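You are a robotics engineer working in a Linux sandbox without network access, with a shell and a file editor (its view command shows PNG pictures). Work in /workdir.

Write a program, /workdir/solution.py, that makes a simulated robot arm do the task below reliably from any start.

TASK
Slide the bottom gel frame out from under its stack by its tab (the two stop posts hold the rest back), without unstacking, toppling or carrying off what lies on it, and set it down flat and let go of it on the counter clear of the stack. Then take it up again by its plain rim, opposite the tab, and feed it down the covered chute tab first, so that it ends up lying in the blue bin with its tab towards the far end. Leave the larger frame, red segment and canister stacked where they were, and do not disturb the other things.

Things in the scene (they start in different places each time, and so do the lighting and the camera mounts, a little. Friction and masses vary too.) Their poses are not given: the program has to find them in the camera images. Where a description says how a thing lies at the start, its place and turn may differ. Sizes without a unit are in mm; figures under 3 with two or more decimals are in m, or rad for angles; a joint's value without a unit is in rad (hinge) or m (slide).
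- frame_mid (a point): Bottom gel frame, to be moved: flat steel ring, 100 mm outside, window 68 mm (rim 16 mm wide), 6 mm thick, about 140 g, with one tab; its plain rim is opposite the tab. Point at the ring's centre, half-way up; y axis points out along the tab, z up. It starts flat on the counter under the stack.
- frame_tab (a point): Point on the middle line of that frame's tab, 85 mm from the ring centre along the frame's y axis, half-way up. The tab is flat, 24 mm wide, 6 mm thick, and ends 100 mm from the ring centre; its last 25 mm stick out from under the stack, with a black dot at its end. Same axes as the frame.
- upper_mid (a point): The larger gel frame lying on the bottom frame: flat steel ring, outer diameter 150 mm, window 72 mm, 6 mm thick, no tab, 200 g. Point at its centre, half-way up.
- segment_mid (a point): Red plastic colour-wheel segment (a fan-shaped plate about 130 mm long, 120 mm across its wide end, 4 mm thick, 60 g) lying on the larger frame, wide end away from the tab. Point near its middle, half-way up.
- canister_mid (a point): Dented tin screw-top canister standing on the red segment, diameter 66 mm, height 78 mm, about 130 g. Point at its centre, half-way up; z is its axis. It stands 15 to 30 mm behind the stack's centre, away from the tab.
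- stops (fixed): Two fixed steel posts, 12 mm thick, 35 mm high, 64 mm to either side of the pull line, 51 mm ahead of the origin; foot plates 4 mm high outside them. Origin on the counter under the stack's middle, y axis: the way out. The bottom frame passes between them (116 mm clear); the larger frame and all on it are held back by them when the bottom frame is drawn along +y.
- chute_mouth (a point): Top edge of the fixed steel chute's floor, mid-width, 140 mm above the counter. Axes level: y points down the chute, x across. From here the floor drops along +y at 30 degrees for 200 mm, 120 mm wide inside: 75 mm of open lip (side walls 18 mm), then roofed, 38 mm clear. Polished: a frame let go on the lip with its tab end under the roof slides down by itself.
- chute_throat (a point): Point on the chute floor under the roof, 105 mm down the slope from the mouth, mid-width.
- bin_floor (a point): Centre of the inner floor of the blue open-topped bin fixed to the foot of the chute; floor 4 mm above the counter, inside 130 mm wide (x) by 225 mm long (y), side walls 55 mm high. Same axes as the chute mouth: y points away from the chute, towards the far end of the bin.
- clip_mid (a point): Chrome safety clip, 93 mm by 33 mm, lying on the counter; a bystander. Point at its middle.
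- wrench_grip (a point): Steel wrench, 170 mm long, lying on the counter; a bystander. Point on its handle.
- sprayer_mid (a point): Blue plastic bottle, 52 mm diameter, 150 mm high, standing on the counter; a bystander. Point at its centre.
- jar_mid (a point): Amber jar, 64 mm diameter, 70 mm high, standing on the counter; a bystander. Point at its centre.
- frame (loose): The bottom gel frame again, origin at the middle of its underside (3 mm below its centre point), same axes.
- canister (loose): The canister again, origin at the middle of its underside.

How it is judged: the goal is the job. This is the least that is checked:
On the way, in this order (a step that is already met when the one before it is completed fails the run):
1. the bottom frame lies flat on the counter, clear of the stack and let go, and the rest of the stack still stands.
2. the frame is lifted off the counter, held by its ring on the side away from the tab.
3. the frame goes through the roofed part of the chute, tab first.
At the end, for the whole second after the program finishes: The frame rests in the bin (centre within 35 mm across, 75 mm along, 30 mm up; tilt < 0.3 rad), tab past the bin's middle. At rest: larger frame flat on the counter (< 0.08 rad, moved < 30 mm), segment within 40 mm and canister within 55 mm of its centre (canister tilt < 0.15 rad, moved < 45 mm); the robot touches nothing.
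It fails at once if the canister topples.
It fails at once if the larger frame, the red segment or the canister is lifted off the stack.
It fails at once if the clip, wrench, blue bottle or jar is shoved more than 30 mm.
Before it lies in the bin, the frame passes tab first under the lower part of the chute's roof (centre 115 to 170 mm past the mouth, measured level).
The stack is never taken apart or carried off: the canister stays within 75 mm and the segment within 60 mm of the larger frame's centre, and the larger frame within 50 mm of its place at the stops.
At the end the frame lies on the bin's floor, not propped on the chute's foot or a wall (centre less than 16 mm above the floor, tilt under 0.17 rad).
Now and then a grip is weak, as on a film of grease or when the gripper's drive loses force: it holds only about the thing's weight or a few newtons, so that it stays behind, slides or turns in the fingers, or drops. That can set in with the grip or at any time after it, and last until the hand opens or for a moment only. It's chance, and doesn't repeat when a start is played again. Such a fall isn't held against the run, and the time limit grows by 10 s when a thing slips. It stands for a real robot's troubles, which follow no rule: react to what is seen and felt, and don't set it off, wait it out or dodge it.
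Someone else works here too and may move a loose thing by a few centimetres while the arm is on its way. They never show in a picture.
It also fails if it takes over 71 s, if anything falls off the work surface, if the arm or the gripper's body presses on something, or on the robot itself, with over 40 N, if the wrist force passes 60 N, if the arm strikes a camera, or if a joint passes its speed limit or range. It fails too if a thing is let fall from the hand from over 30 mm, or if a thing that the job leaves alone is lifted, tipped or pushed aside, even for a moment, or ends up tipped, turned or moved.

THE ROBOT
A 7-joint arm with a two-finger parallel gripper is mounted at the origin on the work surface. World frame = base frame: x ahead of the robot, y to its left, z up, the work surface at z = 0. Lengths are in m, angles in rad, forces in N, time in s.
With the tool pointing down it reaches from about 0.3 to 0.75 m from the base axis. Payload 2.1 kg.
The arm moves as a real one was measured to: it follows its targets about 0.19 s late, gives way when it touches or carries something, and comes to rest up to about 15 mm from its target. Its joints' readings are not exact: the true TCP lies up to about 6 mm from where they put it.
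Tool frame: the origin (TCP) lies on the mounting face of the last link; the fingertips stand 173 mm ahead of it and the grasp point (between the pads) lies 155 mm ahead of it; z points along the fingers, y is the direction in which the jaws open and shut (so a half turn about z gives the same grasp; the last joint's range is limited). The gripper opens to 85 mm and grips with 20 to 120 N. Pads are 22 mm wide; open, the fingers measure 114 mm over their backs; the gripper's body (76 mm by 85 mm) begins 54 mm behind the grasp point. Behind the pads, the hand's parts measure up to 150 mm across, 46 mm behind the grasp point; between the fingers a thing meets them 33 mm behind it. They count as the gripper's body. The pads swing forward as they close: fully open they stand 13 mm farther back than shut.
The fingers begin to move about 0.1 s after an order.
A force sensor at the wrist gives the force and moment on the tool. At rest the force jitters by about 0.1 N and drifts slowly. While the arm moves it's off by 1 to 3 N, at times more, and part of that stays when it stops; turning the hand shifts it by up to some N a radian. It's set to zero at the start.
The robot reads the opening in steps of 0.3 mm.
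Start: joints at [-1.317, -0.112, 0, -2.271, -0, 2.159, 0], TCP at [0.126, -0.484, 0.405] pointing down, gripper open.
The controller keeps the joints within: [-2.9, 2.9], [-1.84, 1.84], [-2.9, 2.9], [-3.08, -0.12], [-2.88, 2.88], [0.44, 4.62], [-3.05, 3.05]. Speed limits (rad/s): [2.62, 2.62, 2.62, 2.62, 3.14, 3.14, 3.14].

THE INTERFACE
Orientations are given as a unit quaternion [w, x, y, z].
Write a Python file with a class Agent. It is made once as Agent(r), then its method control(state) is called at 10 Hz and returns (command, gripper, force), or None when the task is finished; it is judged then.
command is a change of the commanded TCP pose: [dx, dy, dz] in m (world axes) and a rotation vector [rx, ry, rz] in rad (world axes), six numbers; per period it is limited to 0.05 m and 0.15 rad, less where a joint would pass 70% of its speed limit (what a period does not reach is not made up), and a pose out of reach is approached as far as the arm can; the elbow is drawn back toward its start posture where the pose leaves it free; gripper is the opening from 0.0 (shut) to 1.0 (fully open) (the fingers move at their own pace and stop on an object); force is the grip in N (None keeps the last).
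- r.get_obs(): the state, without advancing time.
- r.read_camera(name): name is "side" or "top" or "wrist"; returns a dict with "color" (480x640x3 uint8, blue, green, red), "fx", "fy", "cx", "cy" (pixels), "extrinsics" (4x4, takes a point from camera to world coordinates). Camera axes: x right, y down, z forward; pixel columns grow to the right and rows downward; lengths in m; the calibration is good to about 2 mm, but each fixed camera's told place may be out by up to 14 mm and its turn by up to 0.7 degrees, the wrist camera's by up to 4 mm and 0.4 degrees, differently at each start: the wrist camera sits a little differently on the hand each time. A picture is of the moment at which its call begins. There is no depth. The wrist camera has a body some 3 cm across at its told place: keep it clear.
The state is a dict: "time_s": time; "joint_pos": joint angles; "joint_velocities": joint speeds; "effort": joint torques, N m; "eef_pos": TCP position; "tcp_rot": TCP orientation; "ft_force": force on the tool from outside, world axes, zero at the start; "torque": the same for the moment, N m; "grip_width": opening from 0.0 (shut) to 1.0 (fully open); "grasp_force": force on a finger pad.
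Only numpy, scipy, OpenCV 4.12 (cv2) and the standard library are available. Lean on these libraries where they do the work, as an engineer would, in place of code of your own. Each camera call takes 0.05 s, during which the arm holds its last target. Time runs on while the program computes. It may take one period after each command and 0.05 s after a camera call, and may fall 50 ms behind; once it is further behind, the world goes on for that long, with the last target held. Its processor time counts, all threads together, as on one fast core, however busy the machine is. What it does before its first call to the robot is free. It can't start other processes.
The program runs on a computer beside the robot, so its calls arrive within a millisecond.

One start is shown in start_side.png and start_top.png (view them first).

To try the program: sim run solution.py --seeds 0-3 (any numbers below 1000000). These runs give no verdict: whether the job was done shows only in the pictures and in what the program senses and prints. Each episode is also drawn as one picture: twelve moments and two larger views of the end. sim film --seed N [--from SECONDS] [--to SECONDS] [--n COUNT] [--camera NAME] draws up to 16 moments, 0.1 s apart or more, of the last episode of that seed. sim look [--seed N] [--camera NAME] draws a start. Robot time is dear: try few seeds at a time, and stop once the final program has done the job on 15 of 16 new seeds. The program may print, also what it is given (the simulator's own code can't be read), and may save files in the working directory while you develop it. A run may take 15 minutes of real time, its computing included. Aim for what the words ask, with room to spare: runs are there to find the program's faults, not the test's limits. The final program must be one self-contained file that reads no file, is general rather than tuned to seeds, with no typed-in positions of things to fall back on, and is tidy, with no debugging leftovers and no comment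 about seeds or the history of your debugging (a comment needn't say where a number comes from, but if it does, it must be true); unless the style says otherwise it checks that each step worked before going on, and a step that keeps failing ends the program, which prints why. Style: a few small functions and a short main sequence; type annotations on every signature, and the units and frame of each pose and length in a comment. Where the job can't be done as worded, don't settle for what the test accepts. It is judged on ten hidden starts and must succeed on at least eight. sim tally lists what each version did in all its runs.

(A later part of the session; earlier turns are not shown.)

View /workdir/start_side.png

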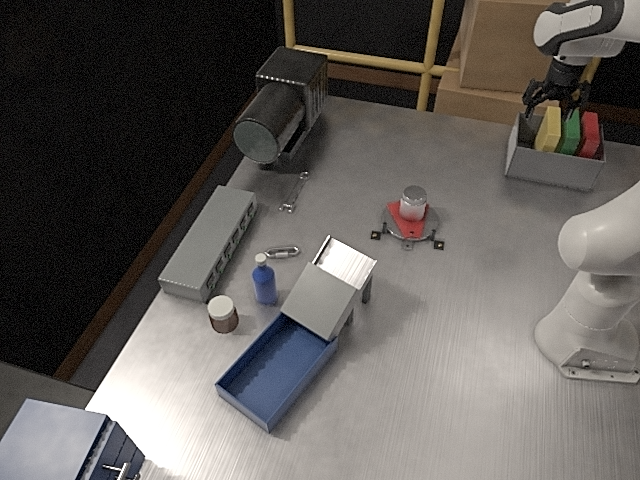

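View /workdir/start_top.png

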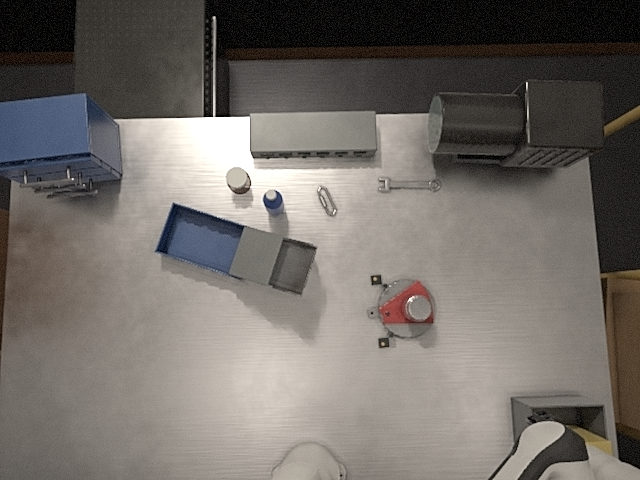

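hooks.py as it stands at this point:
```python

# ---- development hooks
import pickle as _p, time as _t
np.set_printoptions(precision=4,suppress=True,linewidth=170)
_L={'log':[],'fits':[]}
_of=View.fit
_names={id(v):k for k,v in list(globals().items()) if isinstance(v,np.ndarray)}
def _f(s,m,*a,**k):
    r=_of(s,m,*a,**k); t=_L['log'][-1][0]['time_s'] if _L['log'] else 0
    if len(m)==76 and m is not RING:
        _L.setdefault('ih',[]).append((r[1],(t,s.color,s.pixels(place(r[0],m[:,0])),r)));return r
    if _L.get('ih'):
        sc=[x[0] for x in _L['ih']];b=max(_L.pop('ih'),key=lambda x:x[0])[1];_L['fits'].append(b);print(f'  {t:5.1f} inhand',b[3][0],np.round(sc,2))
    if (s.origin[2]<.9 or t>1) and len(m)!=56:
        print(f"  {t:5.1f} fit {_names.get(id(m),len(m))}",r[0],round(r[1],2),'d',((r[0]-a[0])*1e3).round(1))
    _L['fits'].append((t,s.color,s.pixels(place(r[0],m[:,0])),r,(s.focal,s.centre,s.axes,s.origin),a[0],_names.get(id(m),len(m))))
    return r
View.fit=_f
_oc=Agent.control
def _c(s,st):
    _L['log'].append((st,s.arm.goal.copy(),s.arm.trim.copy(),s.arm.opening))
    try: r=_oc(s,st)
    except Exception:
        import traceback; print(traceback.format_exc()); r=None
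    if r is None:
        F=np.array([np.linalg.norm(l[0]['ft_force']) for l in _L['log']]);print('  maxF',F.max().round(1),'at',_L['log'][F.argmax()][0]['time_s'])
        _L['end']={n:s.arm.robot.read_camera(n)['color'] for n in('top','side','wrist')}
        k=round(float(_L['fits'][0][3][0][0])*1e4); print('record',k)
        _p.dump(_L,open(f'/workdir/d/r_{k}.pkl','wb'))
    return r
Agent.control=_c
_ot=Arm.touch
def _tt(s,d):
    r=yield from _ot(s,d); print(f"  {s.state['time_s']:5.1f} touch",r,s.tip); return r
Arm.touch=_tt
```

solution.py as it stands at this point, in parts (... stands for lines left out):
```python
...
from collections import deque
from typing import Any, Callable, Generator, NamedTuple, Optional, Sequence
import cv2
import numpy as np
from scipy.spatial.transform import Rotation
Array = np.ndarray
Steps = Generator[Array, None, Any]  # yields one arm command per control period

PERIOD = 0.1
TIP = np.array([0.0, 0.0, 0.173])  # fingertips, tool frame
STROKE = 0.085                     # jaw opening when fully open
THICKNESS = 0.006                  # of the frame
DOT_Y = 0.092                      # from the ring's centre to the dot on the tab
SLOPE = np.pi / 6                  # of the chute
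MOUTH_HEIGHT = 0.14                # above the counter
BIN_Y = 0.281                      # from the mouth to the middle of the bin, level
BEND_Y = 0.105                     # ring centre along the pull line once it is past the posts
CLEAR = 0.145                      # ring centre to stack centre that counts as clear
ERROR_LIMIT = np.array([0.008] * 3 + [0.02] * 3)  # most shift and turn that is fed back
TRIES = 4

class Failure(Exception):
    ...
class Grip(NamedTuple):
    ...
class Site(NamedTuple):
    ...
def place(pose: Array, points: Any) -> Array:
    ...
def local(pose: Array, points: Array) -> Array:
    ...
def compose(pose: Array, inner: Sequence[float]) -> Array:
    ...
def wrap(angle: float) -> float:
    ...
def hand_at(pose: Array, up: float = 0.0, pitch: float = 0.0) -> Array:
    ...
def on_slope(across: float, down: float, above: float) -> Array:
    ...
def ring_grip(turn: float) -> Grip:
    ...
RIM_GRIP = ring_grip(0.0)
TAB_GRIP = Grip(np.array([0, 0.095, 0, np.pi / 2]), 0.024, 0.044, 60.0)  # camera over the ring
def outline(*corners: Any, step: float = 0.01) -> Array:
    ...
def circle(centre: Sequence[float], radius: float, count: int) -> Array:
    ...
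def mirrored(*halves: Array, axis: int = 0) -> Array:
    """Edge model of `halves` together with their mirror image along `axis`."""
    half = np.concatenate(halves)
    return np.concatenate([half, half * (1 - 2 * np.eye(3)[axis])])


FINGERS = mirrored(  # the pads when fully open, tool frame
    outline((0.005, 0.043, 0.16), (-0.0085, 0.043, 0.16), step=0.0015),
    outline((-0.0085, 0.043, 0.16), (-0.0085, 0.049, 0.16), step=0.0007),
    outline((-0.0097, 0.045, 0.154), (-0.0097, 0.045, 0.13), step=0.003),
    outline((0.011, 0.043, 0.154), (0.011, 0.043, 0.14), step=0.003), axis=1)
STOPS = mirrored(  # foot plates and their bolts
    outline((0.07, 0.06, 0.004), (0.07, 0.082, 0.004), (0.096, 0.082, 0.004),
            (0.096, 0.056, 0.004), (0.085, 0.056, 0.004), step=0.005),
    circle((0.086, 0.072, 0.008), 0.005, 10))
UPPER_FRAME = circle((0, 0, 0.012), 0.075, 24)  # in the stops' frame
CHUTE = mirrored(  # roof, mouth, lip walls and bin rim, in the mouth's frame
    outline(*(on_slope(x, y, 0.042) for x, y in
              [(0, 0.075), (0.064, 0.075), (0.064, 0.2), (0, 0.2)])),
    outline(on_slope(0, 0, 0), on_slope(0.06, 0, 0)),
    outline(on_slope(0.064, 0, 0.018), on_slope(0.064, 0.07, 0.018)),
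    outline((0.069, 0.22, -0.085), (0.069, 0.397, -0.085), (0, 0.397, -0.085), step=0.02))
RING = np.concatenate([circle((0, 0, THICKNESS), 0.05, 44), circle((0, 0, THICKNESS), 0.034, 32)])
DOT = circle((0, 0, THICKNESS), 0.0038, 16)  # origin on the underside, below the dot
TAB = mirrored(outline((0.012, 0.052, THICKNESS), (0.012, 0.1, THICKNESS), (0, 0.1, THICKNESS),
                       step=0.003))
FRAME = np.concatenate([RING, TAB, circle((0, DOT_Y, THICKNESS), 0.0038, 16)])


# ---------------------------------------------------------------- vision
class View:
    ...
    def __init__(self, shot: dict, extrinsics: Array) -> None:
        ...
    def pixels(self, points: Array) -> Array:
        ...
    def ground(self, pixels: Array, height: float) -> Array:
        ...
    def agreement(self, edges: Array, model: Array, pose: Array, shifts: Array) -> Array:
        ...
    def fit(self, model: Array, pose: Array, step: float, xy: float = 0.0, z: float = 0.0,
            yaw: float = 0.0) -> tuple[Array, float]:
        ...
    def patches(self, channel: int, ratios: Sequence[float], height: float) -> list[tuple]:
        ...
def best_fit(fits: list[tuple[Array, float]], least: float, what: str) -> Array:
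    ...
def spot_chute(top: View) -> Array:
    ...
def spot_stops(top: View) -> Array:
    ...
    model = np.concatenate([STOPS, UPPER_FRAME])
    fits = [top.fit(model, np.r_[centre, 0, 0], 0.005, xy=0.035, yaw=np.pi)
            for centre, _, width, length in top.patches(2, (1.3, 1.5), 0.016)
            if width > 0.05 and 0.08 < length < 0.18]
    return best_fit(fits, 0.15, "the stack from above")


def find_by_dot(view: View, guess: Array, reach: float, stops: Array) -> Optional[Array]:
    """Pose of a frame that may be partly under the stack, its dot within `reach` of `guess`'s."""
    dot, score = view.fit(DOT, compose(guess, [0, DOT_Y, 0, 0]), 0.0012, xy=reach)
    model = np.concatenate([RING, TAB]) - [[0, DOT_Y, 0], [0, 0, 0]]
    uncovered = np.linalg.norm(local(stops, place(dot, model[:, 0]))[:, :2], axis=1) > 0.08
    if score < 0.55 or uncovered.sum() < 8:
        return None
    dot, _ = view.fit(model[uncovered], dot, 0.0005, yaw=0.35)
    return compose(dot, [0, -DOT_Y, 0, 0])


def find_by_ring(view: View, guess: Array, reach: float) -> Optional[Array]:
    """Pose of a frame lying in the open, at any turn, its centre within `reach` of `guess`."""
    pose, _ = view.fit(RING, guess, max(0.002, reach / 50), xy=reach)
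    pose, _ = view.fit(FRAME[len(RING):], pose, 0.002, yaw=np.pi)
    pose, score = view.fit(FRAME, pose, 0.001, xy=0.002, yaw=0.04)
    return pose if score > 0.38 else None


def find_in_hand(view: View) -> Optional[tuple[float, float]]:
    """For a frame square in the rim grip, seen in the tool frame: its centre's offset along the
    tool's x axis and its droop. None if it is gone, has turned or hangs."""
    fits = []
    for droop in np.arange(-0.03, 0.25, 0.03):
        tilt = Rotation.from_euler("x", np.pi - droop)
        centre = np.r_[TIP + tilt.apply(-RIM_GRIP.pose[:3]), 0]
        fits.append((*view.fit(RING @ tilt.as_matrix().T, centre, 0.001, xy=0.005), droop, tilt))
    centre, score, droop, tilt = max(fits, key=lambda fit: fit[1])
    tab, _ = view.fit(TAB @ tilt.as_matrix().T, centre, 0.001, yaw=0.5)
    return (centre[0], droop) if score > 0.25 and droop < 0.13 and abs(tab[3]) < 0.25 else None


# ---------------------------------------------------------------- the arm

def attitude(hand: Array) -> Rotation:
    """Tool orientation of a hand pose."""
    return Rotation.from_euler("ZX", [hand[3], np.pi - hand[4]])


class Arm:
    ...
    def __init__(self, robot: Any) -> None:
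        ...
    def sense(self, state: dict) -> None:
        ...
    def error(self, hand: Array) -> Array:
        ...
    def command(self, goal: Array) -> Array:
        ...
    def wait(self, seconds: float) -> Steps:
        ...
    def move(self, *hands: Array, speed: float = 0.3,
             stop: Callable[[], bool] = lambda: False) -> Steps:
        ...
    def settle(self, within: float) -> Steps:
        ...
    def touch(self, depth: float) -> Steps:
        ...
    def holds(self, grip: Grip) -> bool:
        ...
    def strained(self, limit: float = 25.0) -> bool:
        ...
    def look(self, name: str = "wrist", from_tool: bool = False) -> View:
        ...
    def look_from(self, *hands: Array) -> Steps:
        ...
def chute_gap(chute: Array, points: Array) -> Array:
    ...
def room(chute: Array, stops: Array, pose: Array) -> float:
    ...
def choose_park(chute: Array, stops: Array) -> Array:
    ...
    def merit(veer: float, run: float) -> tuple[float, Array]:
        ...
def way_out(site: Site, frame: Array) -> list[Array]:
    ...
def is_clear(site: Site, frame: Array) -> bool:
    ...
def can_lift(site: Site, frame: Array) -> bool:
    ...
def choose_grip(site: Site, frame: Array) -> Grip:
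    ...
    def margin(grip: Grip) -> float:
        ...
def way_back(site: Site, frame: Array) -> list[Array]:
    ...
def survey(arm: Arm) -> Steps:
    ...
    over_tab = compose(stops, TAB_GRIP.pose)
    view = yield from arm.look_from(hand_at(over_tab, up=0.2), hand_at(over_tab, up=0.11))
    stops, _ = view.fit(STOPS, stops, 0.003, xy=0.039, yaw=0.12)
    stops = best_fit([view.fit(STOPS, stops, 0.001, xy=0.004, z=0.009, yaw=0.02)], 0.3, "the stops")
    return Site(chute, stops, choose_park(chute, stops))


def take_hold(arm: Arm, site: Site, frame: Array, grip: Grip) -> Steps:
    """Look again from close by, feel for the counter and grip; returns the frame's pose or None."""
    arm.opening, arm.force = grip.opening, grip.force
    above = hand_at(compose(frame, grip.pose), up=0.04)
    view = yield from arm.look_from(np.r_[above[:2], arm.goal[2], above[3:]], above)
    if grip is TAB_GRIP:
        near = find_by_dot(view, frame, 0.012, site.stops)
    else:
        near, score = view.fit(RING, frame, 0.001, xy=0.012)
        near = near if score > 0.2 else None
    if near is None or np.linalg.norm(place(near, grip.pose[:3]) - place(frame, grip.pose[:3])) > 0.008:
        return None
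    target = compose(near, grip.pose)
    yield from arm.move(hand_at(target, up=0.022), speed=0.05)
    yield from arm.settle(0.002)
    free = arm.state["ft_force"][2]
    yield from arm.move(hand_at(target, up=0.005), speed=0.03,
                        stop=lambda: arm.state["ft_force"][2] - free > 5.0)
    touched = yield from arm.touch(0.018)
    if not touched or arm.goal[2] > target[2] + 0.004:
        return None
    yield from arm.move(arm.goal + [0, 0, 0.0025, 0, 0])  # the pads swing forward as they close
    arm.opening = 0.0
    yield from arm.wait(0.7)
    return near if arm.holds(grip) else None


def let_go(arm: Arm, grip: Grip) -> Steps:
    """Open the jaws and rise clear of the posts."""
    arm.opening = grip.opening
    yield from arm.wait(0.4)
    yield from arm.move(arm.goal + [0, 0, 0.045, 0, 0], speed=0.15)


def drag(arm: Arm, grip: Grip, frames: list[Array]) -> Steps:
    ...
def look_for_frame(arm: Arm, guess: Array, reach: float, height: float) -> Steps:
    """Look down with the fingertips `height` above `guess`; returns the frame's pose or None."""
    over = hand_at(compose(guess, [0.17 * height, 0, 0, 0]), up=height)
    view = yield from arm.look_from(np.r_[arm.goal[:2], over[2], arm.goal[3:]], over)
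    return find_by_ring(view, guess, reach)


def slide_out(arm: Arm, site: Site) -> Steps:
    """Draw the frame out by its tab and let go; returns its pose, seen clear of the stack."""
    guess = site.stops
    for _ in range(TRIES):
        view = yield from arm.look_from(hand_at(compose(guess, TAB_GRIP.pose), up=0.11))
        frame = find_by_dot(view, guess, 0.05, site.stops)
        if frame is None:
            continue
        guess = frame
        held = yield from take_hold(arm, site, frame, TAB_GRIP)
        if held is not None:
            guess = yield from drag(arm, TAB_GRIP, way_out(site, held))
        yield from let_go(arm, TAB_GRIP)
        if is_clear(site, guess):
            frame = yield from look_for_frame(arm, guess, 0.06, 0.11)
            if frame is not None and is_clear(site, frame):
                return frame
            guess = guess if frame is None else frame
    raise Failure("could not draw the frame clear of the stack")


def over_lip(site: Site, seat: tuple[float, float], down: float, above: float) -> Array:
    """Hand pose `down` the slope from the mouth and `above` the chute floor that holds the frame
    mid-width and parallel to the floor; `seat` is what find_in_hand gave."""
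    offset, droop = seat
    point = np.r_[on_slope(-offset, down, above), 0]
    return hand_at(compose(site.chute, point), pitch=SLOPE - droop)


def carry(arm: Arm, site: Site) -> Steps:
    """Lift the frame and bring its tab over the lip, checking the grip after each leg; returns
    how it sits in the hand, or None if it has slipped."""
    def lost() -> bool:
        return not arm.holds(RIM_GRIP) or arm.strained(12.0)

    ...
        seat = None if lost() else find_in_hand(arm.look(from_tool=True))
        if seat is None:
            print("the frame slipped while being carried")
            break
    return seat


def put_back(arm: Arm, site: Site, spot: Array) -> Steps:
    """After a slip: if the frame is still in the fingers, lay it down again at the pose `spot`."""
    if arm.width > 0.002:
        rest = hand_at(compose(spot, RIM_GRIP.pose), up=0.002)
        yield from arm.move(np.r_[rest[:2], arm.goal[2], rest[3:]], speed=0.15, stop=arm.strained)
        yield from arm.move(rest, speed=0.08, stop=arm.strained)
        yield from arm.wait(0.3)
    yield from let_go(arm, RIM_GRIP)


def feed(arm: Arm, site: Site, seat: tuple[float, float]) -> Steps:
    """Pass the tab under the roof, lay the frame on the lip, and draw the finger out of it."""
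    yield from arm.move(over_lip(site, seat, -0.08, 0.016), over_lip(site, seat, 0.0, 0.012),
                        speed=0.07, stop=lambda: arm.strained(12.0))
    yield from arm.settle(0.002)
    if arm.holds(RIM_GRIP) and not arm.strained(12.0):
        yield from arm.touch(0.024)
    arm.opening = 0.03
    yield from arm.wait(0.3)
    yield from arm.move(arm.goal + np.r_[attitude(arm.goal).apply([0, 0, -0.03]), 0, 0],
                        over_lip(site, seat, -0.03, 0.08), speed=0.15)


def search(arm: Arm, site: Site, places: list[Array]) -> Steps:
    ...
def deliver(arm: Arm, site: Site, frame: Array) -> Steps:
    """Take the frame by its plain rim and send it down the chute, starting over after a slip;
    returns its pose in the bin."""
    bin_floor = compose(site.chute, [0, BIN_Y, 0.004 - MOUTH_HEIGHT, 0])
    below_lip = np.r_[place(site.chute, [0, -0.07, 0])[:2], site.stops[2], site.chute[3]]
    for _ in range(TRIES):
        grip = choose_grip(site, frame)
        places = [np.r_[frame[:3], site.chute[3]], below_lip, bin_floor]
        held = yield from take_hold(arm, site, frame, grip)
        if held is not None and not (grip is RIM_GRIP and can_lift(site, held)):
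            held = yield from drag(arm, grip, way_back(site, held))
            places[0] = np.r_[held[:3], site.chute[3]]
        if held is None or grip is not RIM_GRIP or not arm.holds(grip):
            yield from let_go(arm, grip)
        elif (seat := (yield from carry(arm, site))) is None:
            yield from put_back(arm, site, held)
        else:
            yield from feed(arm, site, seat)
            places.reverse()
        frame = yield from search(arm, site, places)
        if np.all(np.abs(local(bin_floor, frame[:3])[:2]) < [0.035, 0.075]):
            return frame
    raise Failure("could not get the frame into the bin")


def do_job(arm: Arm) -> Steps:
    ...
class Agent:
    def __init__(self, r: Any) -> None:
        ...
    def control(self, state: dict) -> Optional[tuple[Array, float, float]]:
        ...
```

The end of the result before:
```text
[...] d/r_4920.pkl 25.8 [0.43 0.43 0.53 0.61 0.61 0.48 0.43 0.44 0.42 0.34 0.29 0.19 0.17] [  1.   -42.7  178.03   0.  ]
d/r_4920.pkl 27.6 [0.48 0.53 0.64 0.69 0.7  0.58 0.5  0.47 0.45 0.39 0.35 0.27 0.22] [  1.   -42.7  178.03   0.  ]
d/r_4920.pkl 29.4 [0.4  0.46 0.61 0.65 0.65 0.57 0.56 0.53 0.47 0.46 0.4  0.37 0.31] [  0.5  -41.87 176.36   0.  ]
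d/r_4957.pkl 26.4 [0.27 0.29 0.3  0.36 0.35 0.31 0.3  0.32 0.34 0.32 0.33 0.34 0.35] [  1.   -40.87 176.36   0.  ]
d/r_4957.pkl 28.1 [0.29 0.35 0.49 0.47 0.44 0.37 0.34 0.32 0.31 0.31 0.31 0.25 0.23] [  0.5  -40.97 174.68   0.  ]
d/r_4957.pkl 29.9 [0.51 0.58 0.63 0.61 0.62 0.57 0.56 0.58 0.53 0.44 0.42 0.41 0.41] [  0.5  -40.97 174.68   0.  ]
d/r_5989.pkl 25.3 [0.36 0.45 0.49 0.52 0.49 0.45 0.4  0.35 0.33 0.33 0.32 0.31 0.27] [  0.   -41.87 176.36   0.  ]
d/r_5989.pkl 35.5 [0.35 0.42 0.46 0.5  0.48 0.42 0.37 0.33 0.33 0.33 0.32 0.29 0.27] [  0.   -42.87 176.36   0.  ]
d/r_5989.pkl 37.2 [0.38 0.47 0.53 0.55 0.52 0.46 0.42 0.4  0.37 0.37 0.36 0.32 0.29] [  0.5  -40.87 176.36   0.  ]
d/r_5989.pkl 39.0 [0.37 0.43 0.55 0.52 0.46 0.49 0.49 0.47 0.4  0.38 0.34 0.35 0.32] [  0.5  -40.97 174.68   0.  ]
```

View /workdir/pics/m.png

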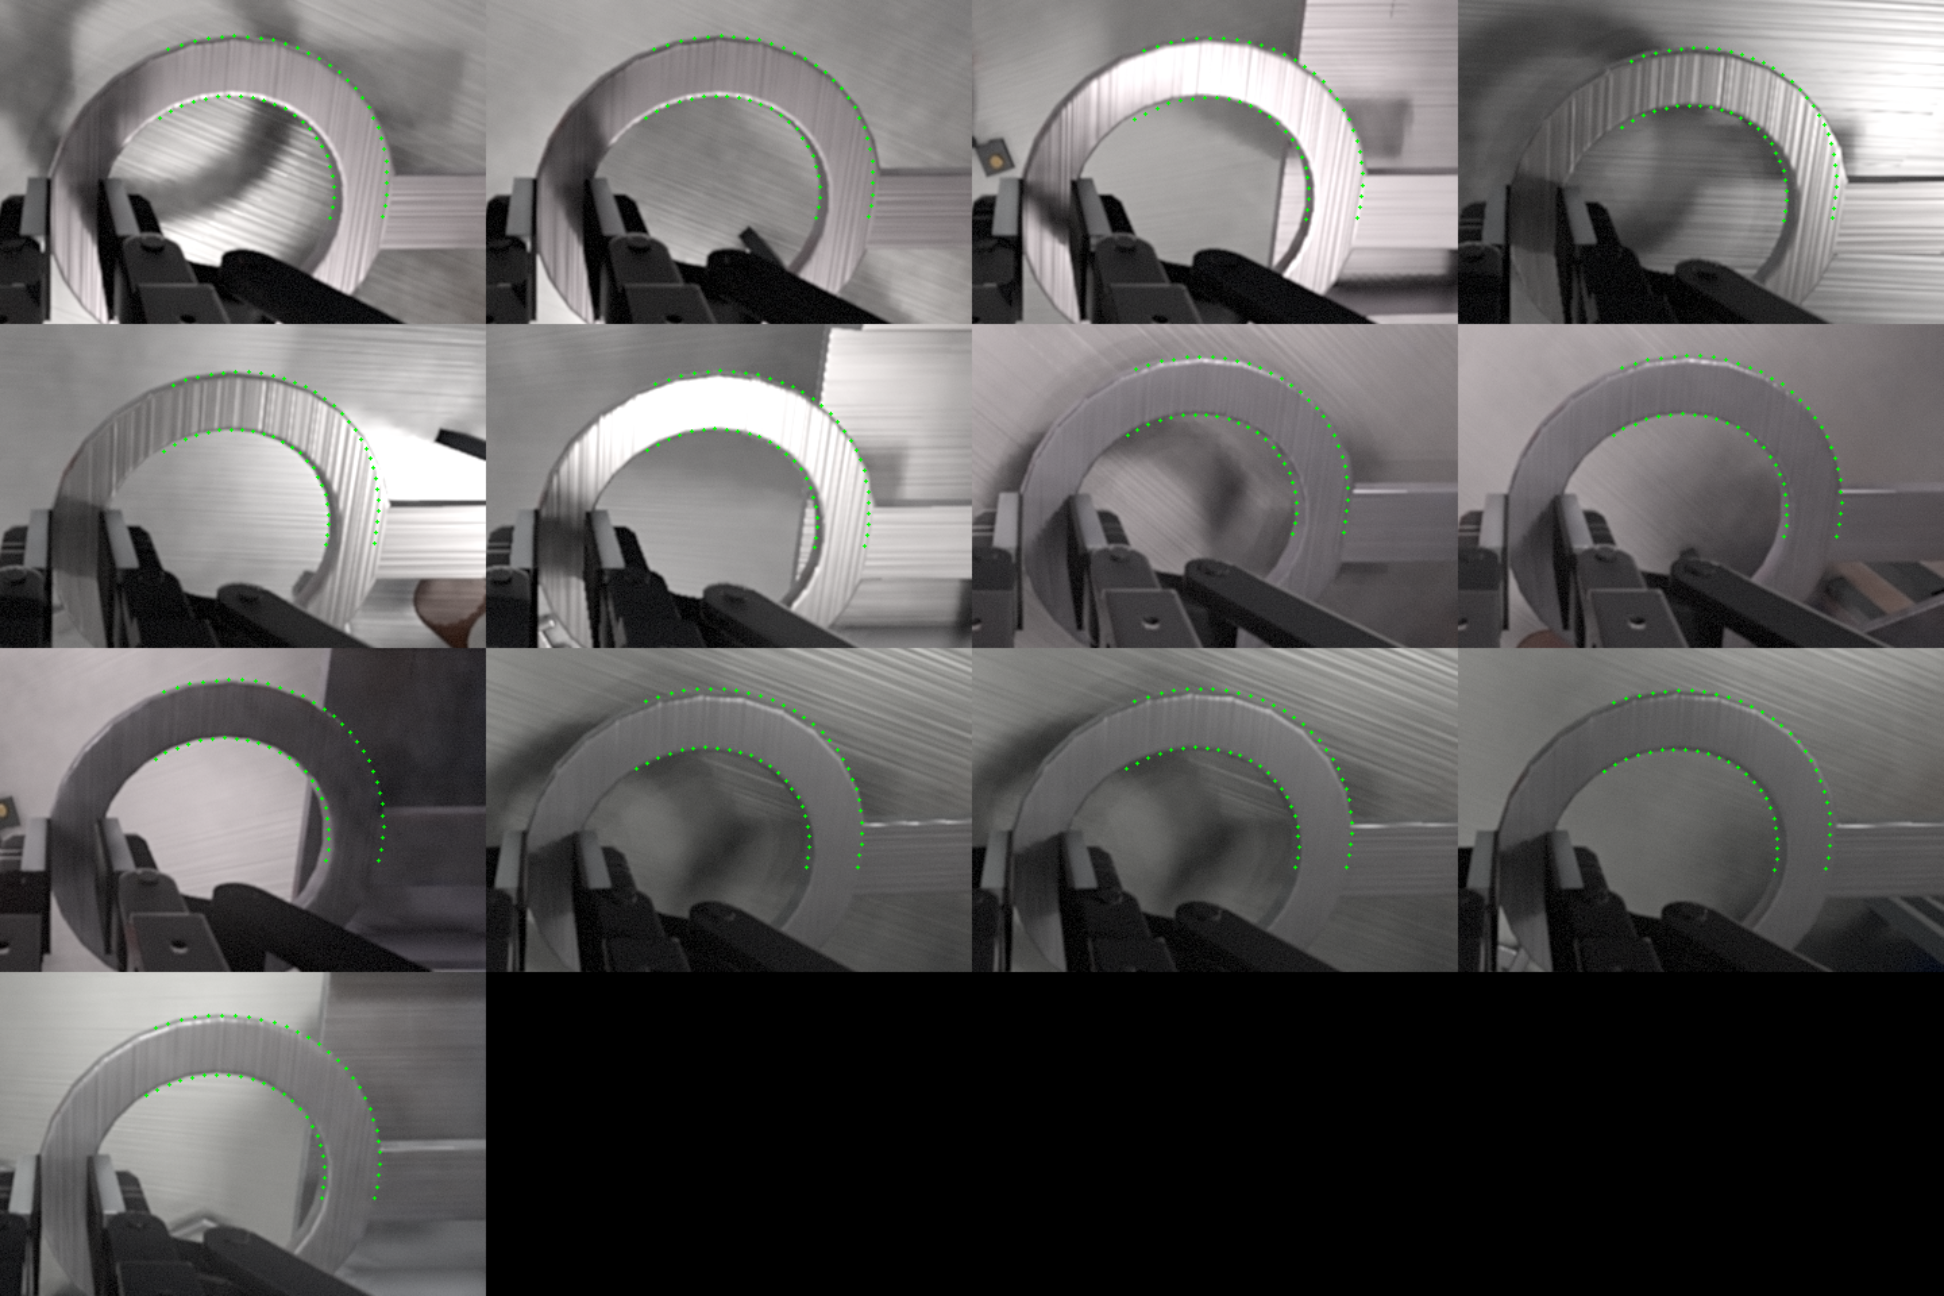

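```bash
cd /workdir; python3 - <<'E'
s=open('solution.py').read()
a=s.index('def find_by_dot(');b=s.index('def find_by_ring(')
s=s[:a]+'''def find_by_dot(view: View, guess: Array, reach: float, stops: Array) -> Optional[Array]:
    """Pose of a frame that may be partly under the stack, its dot within `reach` of `guess`'s.
    While most of the ring is hidden the yaw of `guess` is kept: the pads will square the tab."""
    dot, score = view.fit(DOT, compose(guess, [0, DOT_Y, 0, 0]), 0.0012, xy=reach)
    if score < 0.65:
        return None
    model = np.concatenate([RING, TAB]) - [[0, DOT_Y, 0], [0, 0, 0]]
    uncovered = np.linalg.norm(local(stops, place(dot, model[:, 0]))[:, :2], axis=1) > 0.08
    if uncovered.mean() > 0.55:
        dot, _ = view.fit(model[uncovered], dot, 0.001, yaw=0.35)
    return compose(dot, [0, -DOT_Y, 0, 0])


'''+s[b:]
a=s.index('def find_in_hand(');b=s.index('# ---------------------------------------------------------------- the arm')
s=s[:a]+'''def sits_square(view: View) -> bool:
    """Whether the frame, seen in the tool frame, sits level in the rim grip rather than hangs."""
    def match(droop: float) -> float:
        tilt = Rotation.from_euler("x", np.pi - droop)
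        centre = np.r_[TIP + tilt.apply(-RIM_GRIP.pose[:3]), 0]
        return view.fit(RING_IN_VIEW @ tilt.as_matrix().T, centre, 0.001, xy=0.001)[1]

    level = max(map(match, (0.02, 0.05, 0.08, 0.11)))
    return level > max(0.2, max(map(match, np.arange(0.2, 0.7, 0.05))) - 0.08)


'''+s[b:]
s=s.replace('''DOT = circle(''','''RING_IN_VIEW = RING[(RING[:, 0, 0] < 0.004) & (RING[:, 0, 1] > -0.02)]  # beside the holding hand
DOT = circle(''').replace('''RING = np.concatenate([circle((0, 0, THICKNESS), 0.05, 44), circle((0, 0, THICKNESS), 0.034, 32)])''','''RING = np.concatenate([circle((0, 0, THICKNESS), 0.05, 56), circle((0, 0, THICKNESS), 0.034, 40)])''')
s=s.replace("MOUTH_HEIGHT =","DROOP = 0.035                      # of the frame when held by its rim\nMOUTH_HEIGHT =",1)
a=s.index('def take_hold(');b=s.index('def let_go(')
s=s[:a]+'''def still_there(arm: Arm, site: Site, frame: Array, grip: Grip) -> Optional[Array]:
    """The frame's pose seen from close by, or None if it has been moved from `frame`."""
    view = arm.look()
    if grip is TAB_GRIP:
        seen = find_by_dot(view, frame, 0.012, site.stops)
    else:
        seen, _ = view.fit(RING, frame, 0.002, xy=0.044)
    if seen is not None and np.linalg.norm((compose(seen, grip.pose)
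                                            - compose(frame, grip.pose))[:2]) < 0.009:
        return seen
    print("the frame is not where it was")
    return None


def take_hold(arm: Arm, site: Site, frame: Array, grip: Grip) -> Steps:
    """Come down round the frame, feel for the counter and grip; returns its pose or None."""
    arm.opening, arm.force = grip.opening, grip.force
    above = hand_at(compose(frame, grip.pose), up=0.04)
    yield from arm.move(np.r_[above[:2], arm.goal[2], above[3:]], above)
    yield from arm.wait(0.3)
    frame = still_there(arm, site, frame, grip)
    if frame is None:
        return None
    target = compose(frame, grip.pose)
    yield from arm.move(hand_at(target, up=0.022))
    yield from arm.settle(0.002)
    free = arm.state["ft_force"][2]
    reached = yield from arm.move(hand_at(target, up=0.004), speed=0.03,
                                  stop=lambda: arm.state["ft_force"][2] - free > 4.0)
    if not reached or not (yield from arm.touch(0.018)) or arm.goal[2] > target[2] + 0.004:
        print("the fingers did not come down on the counter")
        return None
    yield from arm.move(arm.goal + [0, 0, 0.0025, 0, 0])  # the pads swing forward as they close
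    if still_there(arm, site, frame, grip) is None:
        return None
    arm.opening = 0.0
    yield from arm.wait(0.6)
    return frame if arm.holds(grip) else None


'''+s[b:]
a=s.index('def over_lip(');b=s.index('def put_back(')
s=s[:a]+'''def over_lip(site: Site, down: float, above: float) -> Array:
    """Hand pose `down` the slope from the mouth and `above` the chute floor that holds the frame
    mid-width and parallel to the floor."""
    return hand_at(compose(site.chute, np.r_[on_slope(0, down, above), 0]), pitch=SLOPE - DROOP)


def carry(arm: Arm, site: Site) -> Steps:
    """Lift the frame and bring its tab over the lip, checking the grip; False if it slips."""
    def lost() -> bool:
        return not arm.holds(RIM_GRIP) or arm.strained(12.0)

    start, ready = arm.goal, over_lip(site, -0.09, 0.045)
    for hand in (start + [0, 0, 0.035, 0, 0], np.r_[start[:2], ready[2], start[3:]], ready):
        yield from arm.move(hand, speed=0.2, stop=lost)
        yield from arm.wait(0.2)
        if lost() or not sits_square(arm.look(from_tool=True)):
            print("the frame slipped while being carried")
            return False
    return True


'''+s[b:]
s=s.replace("site: Site, seat: tuple[float, float])","site: Site)").replace("site, seat,","site,").replace("site, seat)","site)").replace("elif (seat := (yield from carry(arm, site))) is None:","elif not (yield from carry(arm, site)):")
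open('solution.py','w').write(s)
h=open('hooks.py').read()
h=h.replace("len(m)==76 and m is not RING","len(m)==len(RING_IN_VIEW) and s.origin[0]<0").replace("    if _L.get('ih'):\n        sc=[x[0] for x in _L['ih']];b=max(_L.pop('ih'),key=lambda x:x[0])[1];_L['fits'].append(b);print(f'  {t:5.1f} inhand',b[3][0],np.round(sc,2))\n","")
h=h.replace("print(f\"  {t:5.1f} fit {_names.get(id(m),len(m))}\",r[0],round(r[1],2),'d',((r[0]-a[0])*1e3).round(1))","_L.setdefault('txt',[]).append(f\"  {t:5.1f} fit {_names.get(id(m),len(m))} {r[0]} {r[1]:.2f} d {((r[0]-a[0])*1e3).round(1)}\");_L.setdefault('sc',[]).append(f'{_names.get(id(m),len(m))}:{r[1]:.2f}')")
h=h.replace("print('record',k)","print(' '.join(_L['sc']));print('record',k)")
h+='''
_os=sits_square
def sits_square(v):
    r=_os(v);ih=_L.pop('ih');sc=[x[0] for x in ih];b=max(ih,key=lambda x:x[0])[1];_L['fits'].append(b);print(f'  {b[0]:5.1f} inhand',r,round(max(sc[:4]),2),round(max(sc[4:]),2),'w',round(_L['log'][-1][0]['grip_width']*85,1));return r
'''
open('hooks.py','w').write(h)
E
cat solution.py hooks.py > dev.py; sim run dev.py --seeds 5-10 | grep -v drawn
```

```text
seed 5: ran (37.96 s, 0.31 s of it while the program computed)
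  peaks (forces smoothed over 0.04 s; joint_speed as a share of its limit): {'wrist_N': 7.61, 'joint_speed': 0.6}
  printed:
       11.2 touch True [ 0.561  -0.2157 -0.0002]
       24.0 touch True [ 0.5414 -0.151   0.0004]
       25.7 inhand True 0.62 0.52 w 12.6
       27.5 inhand True 0.81 0.6 w 12.6
       29.6 inhand True 0.6 0.49 w 12.6
       33.0 touch True [0.4149 0.1773 0.141 ]
    done: the frame lies -0.010 m from the bin's middle, turned -0.02 rad
      maxF 6.7 at 13.5583
    FINGERS:0.85 CHUTE:0.69 STOPS:0.88 STOPS:0.91 DOT:0.94 DOT:0.94 DOT:0.93 RING:0.63 FRAME:0.64 RING:0.49 RING:0.40 RING:0.87 FRAME:0.88
    record 4053
seed 6: ran (36.76 s, 0.41 s of it while the program computed)
  peaks (forces smoothed over 0.04 s; joint_speed as a share of its limit): {'wrist_N': 9.86, 'joint_speed': 0.57}
  printed:
       10.7 touch True [ 0.4657 -0.186  -0.0006]
       23.1 touch True [ 0.4371 -0.1478 -0.0001]
       24.8 inhand True 0.58 0.43 w 12.6
       26.6 inhand True 0.68 0.41 w 12.6
       28.1 inhand True 0.71 0.57 w 12.6
       31.7 touch True [0.5248 0.0423 0.1433]
    done: the frame lies -0.020 m from the bin's middle, turned +0.16 rad
      maxF 9.5 at 23.0917
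    FINGERS:0.90 CHUTE:0.76 STOPS:0.87 STOPS:0.88 DOT:0.95 DOT:0.96 DOT:0.96 RING:0.64 FRAME:0.66 RING:0.52 RING:0.43 RING:0.93 FRAME:0.93
    record 5128
seed 7: ran (36.54 s, 0.39 s of it while the program computed)
  peaks (forces smoothed over 0.04 s; joint_speed as a share of its limit): {'wrist_N': 10.95, 'joint_speed': 0.57}
  printed:
       10.8 touch True [ 0.4451 -0.1978 -0.0006]
       22.8 touch True [ 0.4459 -0.1513  0.    ]
       24.5 inhand True 0.68 0.47 w 12.6
       26.3 inhand True 0.73 0.54 w 12.6
       28.2 inhand True 0.75 0.64 w 12.6
       31.5 touch True [0.417  0.1411 0.1416]
    done: the frame lies +0.004 m from the bin's middle, turned +0.21 rad
      maxF 10.6 at 11.2583
    FINGERS:0.95 CHUTE:0.70 STOPS:0.88 STOPS:0.88 DOT:0.95 DOT:0.96 DOT:0.95 RING:0.68 FRAME:0.65 RING:0.54 RING:0.42 RING:0.90 FRAME:0.90
    record 4031
seed 8: ran (37.15 s, 0.4 s of it while the program computed)
  peaks (forces smoothed over 0.04 s; joint_speed as a share of its limit): {'wrist_N': 12.89, 'joint_speed': 0.58}
  printed:
       10.9 touch True [ 0.4891 -0.2569 -0.0005]
       23.0 touch True [ 0.4745 -0.2103  0.0002]
       24.7 inhand True 0.68 0.46 w 12.6
       26.5 inhand True 0.58 0.4 w 12.6
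       28.4 inhand True 0.7 0.52 w 12.6
       32.1 touch True [0.5007 0.0984 0.1411]
    done: the frame lies +0.012 m from the bin's middle, turned +0.04 rad
      maxF 10.9 at 11.3833
    FINGERS:0.90 CHUTE:0.82 STOPS:0.90 STOPS:0.90 DOT:0.96 DOT:0.96 DOT:0.97 RING:0.65 FRAME:0.68 RING:0.52 RING:0.40 RING:0.93 FRAME:0.92
    record 4938
seed 9: ran (36.92 s, 0.37 s of it while the program computed)
  peaks (forces smoothed over 0.04 s; joint_speed as a share of its limit): {'wrist_N': 10.36, 'joint_speed': 0.58}
  printed:
       11.2 touch True [ 0.496  -0.3348 -0.0003]
       23.3 touch True [ 0.4875 -0.2899  0.0004]
       25.1 inhand True 0.58 0.5 w 12.6
       26.8 inhand True 0.76 0.54 w 12.6
       28.9 inhand True 0.62 0.45 w 12.6
       31.8 touch True [0.5278 0.0487 0.1429]
    done: the frame lies +0.007 m from the bin's middle, turned +0.11 rad
      maxF 7.4 at 11.625
    FINGERS:0.88 CHUTE:0.69 STOPS:0.86 STOPS:0.87 DOT:0.95 DOT:0.96 DOT:0.95 RING:0.67 FRAME:0.68 RING:0.54 RING:0.40 RING:0.91 FRAME:0.91
    record 5328
seed 10: ran (37.73 s, 0.38 s of it while the program computed)
  peaks (forces smoothed over 0.04 s; joint_speed as a share of its limit): {'wrist_N': 6.01, 'joint_speed': 0.54}
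  printed:
       11.1 touch True [ 0.5823 -0.2965 -0.    ]
       24.4 touch True [ 0.5634 -0.2363  0.0006]
       26.1 inhand True 0.64 0.44 w 12.6
       27.9 inhand True 0.77 0.53 w 12.6
       29.9 inhand True 0.62 0.53 w 12.6
       32.7 touch True [0.5731 0.0978 0.1434]
    done: the frame lies -0.001 m from the bin's middle, turned +0.27 rad
      maxF 6.0 at 13.4583
    FINGERS:0.83 CHUTE:0.70 STOPS:0.84 STOPS:0.85 DOT:0.95 DOT:0.95 DOT:0.95 RING:0.68 FRAME:0.65 RING:0.57 RING:0.40 RING:0.91 FRAME:0.91
    record 5626
6 run
```

```bash
cd /workdir; cat > cmp.py <<'E'
import pickle,sys,cv2,numpy as np
ims=[]
for k in sys.argv[1:]:
    L=pickle.load(open(f'd/r_{k}.pkl','rb'));a=L['fits'][0][1];b=L['end']['top']
    g=lambda x:cv2.cvtColor(x,cv2.COLOR_BGR2GRAY)
    ims.append(cv2.resize(np.dstack([g(b),g(b),g(a)])[140:400,190:500],None,fx=1.55,fy=1.55))
ims+=[ims[0]*0]*(-len(ims)%4)
cv2.imwrite('pics/c.png',np.vstack([np.hstack(ims[i:i+4]) for i in range(0,len(ims),4)]))
E
python3 cmp.py 4053 5128 4031 4938 5328 5626 4660 4957
cat > fault.py <<'E'
_oc2=Agent.control
_F={'until':-1,'done':False,'n':0}
def _c2(s,st):
    r=_oc2(s,st)
    if r is None: return r
    a=s.arm;w=a.width;t=st['time_s']
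    if a.opening==0 and st['grasp_force']>30: _F['n']+=1
    else: _F['n']=0
    if not _F['done'] and a.opening==0 and st['grasp_force']>30 and (COND):
        _F.update(done=True,until=t+DUR,w=w+GAP);print('FAULT at',t,a.tip)
    if t<_F['until'] and a.opening==0: return r[0],_F['w']/STROKE,r[2]
    return r
Agent.control=_c2
E
mk(){ (cat solution.py hooks.py; sed "s/COND/$2/;s/DUR/$3/;s/GAP/$4/" fault.py) > $1.py; }
mk fa "w>.018 and _F['n']>22" 0.6 0.006
mk fb "w<.018 and a.tip[2]>.15" 0.4 0.007
mk fc "w<.018 and a.goal[4]>.4" 0.4 0.007
mk fd "w<.018 and a.tip[2]>.012" 0.4 0.005
sim run fa.py --seeds 3-3; sim run fb.py --seeds 6-6; sim run fc.py --seeds 0-0; sim run fd.py --seeds 7-7
```

View /workdir/pics/c.png

```text
seed 3: ran (46.8 s, 0.35 s of it while the program computed)
  peaks (forces smoothed over 0.04 s; joint_speed as a share of its limit): {'wrist_N': 21.08, 'joint_speed': 0.57}
  printed:
       10.7 touch True [ 0.3879 -0.1769 -0.0007]
    FAULT at 13.425 [ 0.3784 -0.0992  0.0015]
    the frame slipped or snagged while being slid
       23.5 touch True [ 0.3778 -0.0886 -0.0008]
       33.7 touch True [ 0.3599 -0.1406 -0.0002]
       35.5 inhand True 0.74 0.55 w 12.6
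       37.2 inhand True 0.84 0.59 w 12.6
       38.8 inhand True 0.76 0.54 w 12.6
       41.7 touch True [0.4766 0.0289 0.142 ]
    done: the frame lies -0.000 m from the bin's middle, turned +0.26 rad
      maxF 26.2 at 14.625
    FINGERS:0.95 CHUTE:0.80 STOPS:0.86 STOPS:0.86 DOT:0.96 DOT:0.96 DOT:0.97 RING:0.40 FRAME:0.54 DOT:0.95 102:0.66 DOT:0.96 102:0.54 DOT:0.95 102:0.49 RING:0.72 FRAME:0.73 RING:0.57 RING:0.41 RING:0.92 FRAME:0.92
    record 4660
seed 3 drawn, picture: /workdir/pics/film_30_3.png
1 run
seed 6: ran (50.83 s, 0.48 s of it while the program computed)
  peaks (forces smoothed over 0.04 s; joint_speed as a share of its limit): {'wrist_N': 9.87, 'joint_speed': 0.57}
  printed:
       10.7 touch True [ 0.4657 -0.186  -0.0006]
       23.1 touch True [ 0.4392 -0.1468 -0.0001]
       24.8 inhand True 0.55 0.45 w 12.6
    FAULT at 25.975 [ 0.4384 -0.147   0.1641]
    the frame slipped while being carried
       37.2 touch True [ 0.4428 -0.1362 -0.0001]
       38.9 inhand True 0.53 0.41 w 12.6
       40.7 inhand True 0.72 0.46 w 12.6
       42.2 inhand True 0.68 0.59 w 12.6
       45.8 touch True [0.5248 0.0423 0.1433]
    done: the frame lies -0.019 m from the bin's middle, turned +0.29 rad
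      maxF 11.1 at 30.075
    FINGERS:0.91 CHUTE:0.76 STOPS:0.88 STOPS:0.88 DOT:0.95 DOT:0.96 DOT:0.96 RING:0.64 FRAME:0.66 RING:0.50 RING:0.41 RING:0.70 FRAME:0.71 RING:0.53 RING:0.40 RING:0.92 FRAME:0.93
    record 5128
seed 6 drawn, picture: /workdir/pics/film_31_6.png
1 run
seed 0: ran (77.09 s, 0.49 s of it while the program computed)
  peaks (forces smoothed over 0.04 s; joint_speed as a share of its limit): {'wrist_N': 11.61, 'joint_speed': 0.66}
  printed:
       10.4 touch True [ 0.4962 -0.2315 -0.0004]
    the frame slipped or snagged while being slid
       18.5 touch True [ 0.5003 -0.2334 -0.0003]
       32.7 touch True [ 0.4631 -0.1968  0.0001]
       34.5 inhand True 0.69 0.54 w 12.6
       36.2 inhand True 0.85 0.61 w 12.6
    FAULT at 37.175 [ 0.5127 -0.1384  0.2254]
    the frame slipped while being carried
       51.1 touch True [ 0.4879 -0.1851  0.0001]
    the frame slipped while being carried
       62.8 touch True [ 0.4906 -0.1862  0.0001]
       64.6 inhand True 0.59 0.54 w 12.6
       66.3 inhand True 0.8 0.6 w 12.6
       69.1 inhand True 0.7 0.5 w 12.6
       72.0 touch True [ 0.5722 -0.044   0.1437]
    done: the frame lies -0.001 m from the bin's middle, turned +0.09 rad
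      maxF 11.7 at 42.575
    FINGERS:0.88 CHUTE:0.73 STOPS:0.88 STOPS:0.88 DOT:0.96 DOT:0.96 DOT:0.95 DOT:0.96 DOT:0.95 DOT:0.95 RING:0.67 FRAME:0.68 RING:0.52 RING:0.41 RING:0.69 FRAME:0.62 RING:0.53 RING:0.44 RING:0.69 FRAME:0.63 RING:0.55 RING:0.44 RING:0.90 FRAME:0.81
    record 5715
seed 0 drawn, picture: /workdir/pics/film_32_0.png
1 run
seed 7: ran (75.39 s, 0.59 s of it while the program computed)
  peaks (forces smoothed over 0.04 s; joint_speed as a share of its limit): {'wrist_N': 22.04, 'joint_speed': 0.57}
  printed:
       10.6 touch True [ 0.4451 -0.1978 -0.0005]
    the frame slipped or snagged while being slid
       18.7 touch True [ 0.4479 -0.1982 -0.0005]
       30.5 touch True [ 0.4447 -0.1506  0.    ]
    the frame slipped while being carried
       39.7 touch True [ 0.4493 -0.1527 -0.    ]
    FAULT at 41.1833 [ 0.4549 -0.1538  0.0124]
       41.5 inhand False 0.12 0.62 w 17.7
    the frame slipped while being carried
       51.3 touch True [ 0.4825 -0.04   -0.0005]
       61.7 touch True [ 0.445  -0.1517  0.    ]
       63.5 inhand True 0.66 0.55 w 12.6
       65.2 inhand True 0.77 0.57 w 12.6
       67.2 inhand True 0.73 0.65 w 12.6
       70.3 touch True [0.4175 0.1413 0.1414]
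    done: the frame lies +0.003 m from the bin's middle, turned +0.10 rad
      maxF 18.0 at 53.15
    FINGERS:0.95 CHUTE:0.70 STOPS:0.87 STOPS:0.87 DOT:0.95 DOT:0.95 DOT:0.96 DOT:0.96 DOT:0.96 DOT:0.95 RING:0.66 FRAME:0.67 RING:0.51 RING:0.43 RING:0.70 FRAME:0.68 RING:0.54 RING:0.41 RING:0.69 FRAME:0.68 DOT:0.97 136:0.59 DOT:0.96 136:0.39 RING:0.70 FRAME:0.69 RING:0.53 RING:0.45 RING:0.89 FRAME:0.90
    record 4031
seed 7 drawn, picture: /workdir/pics/film_33_7.png
1 run
```

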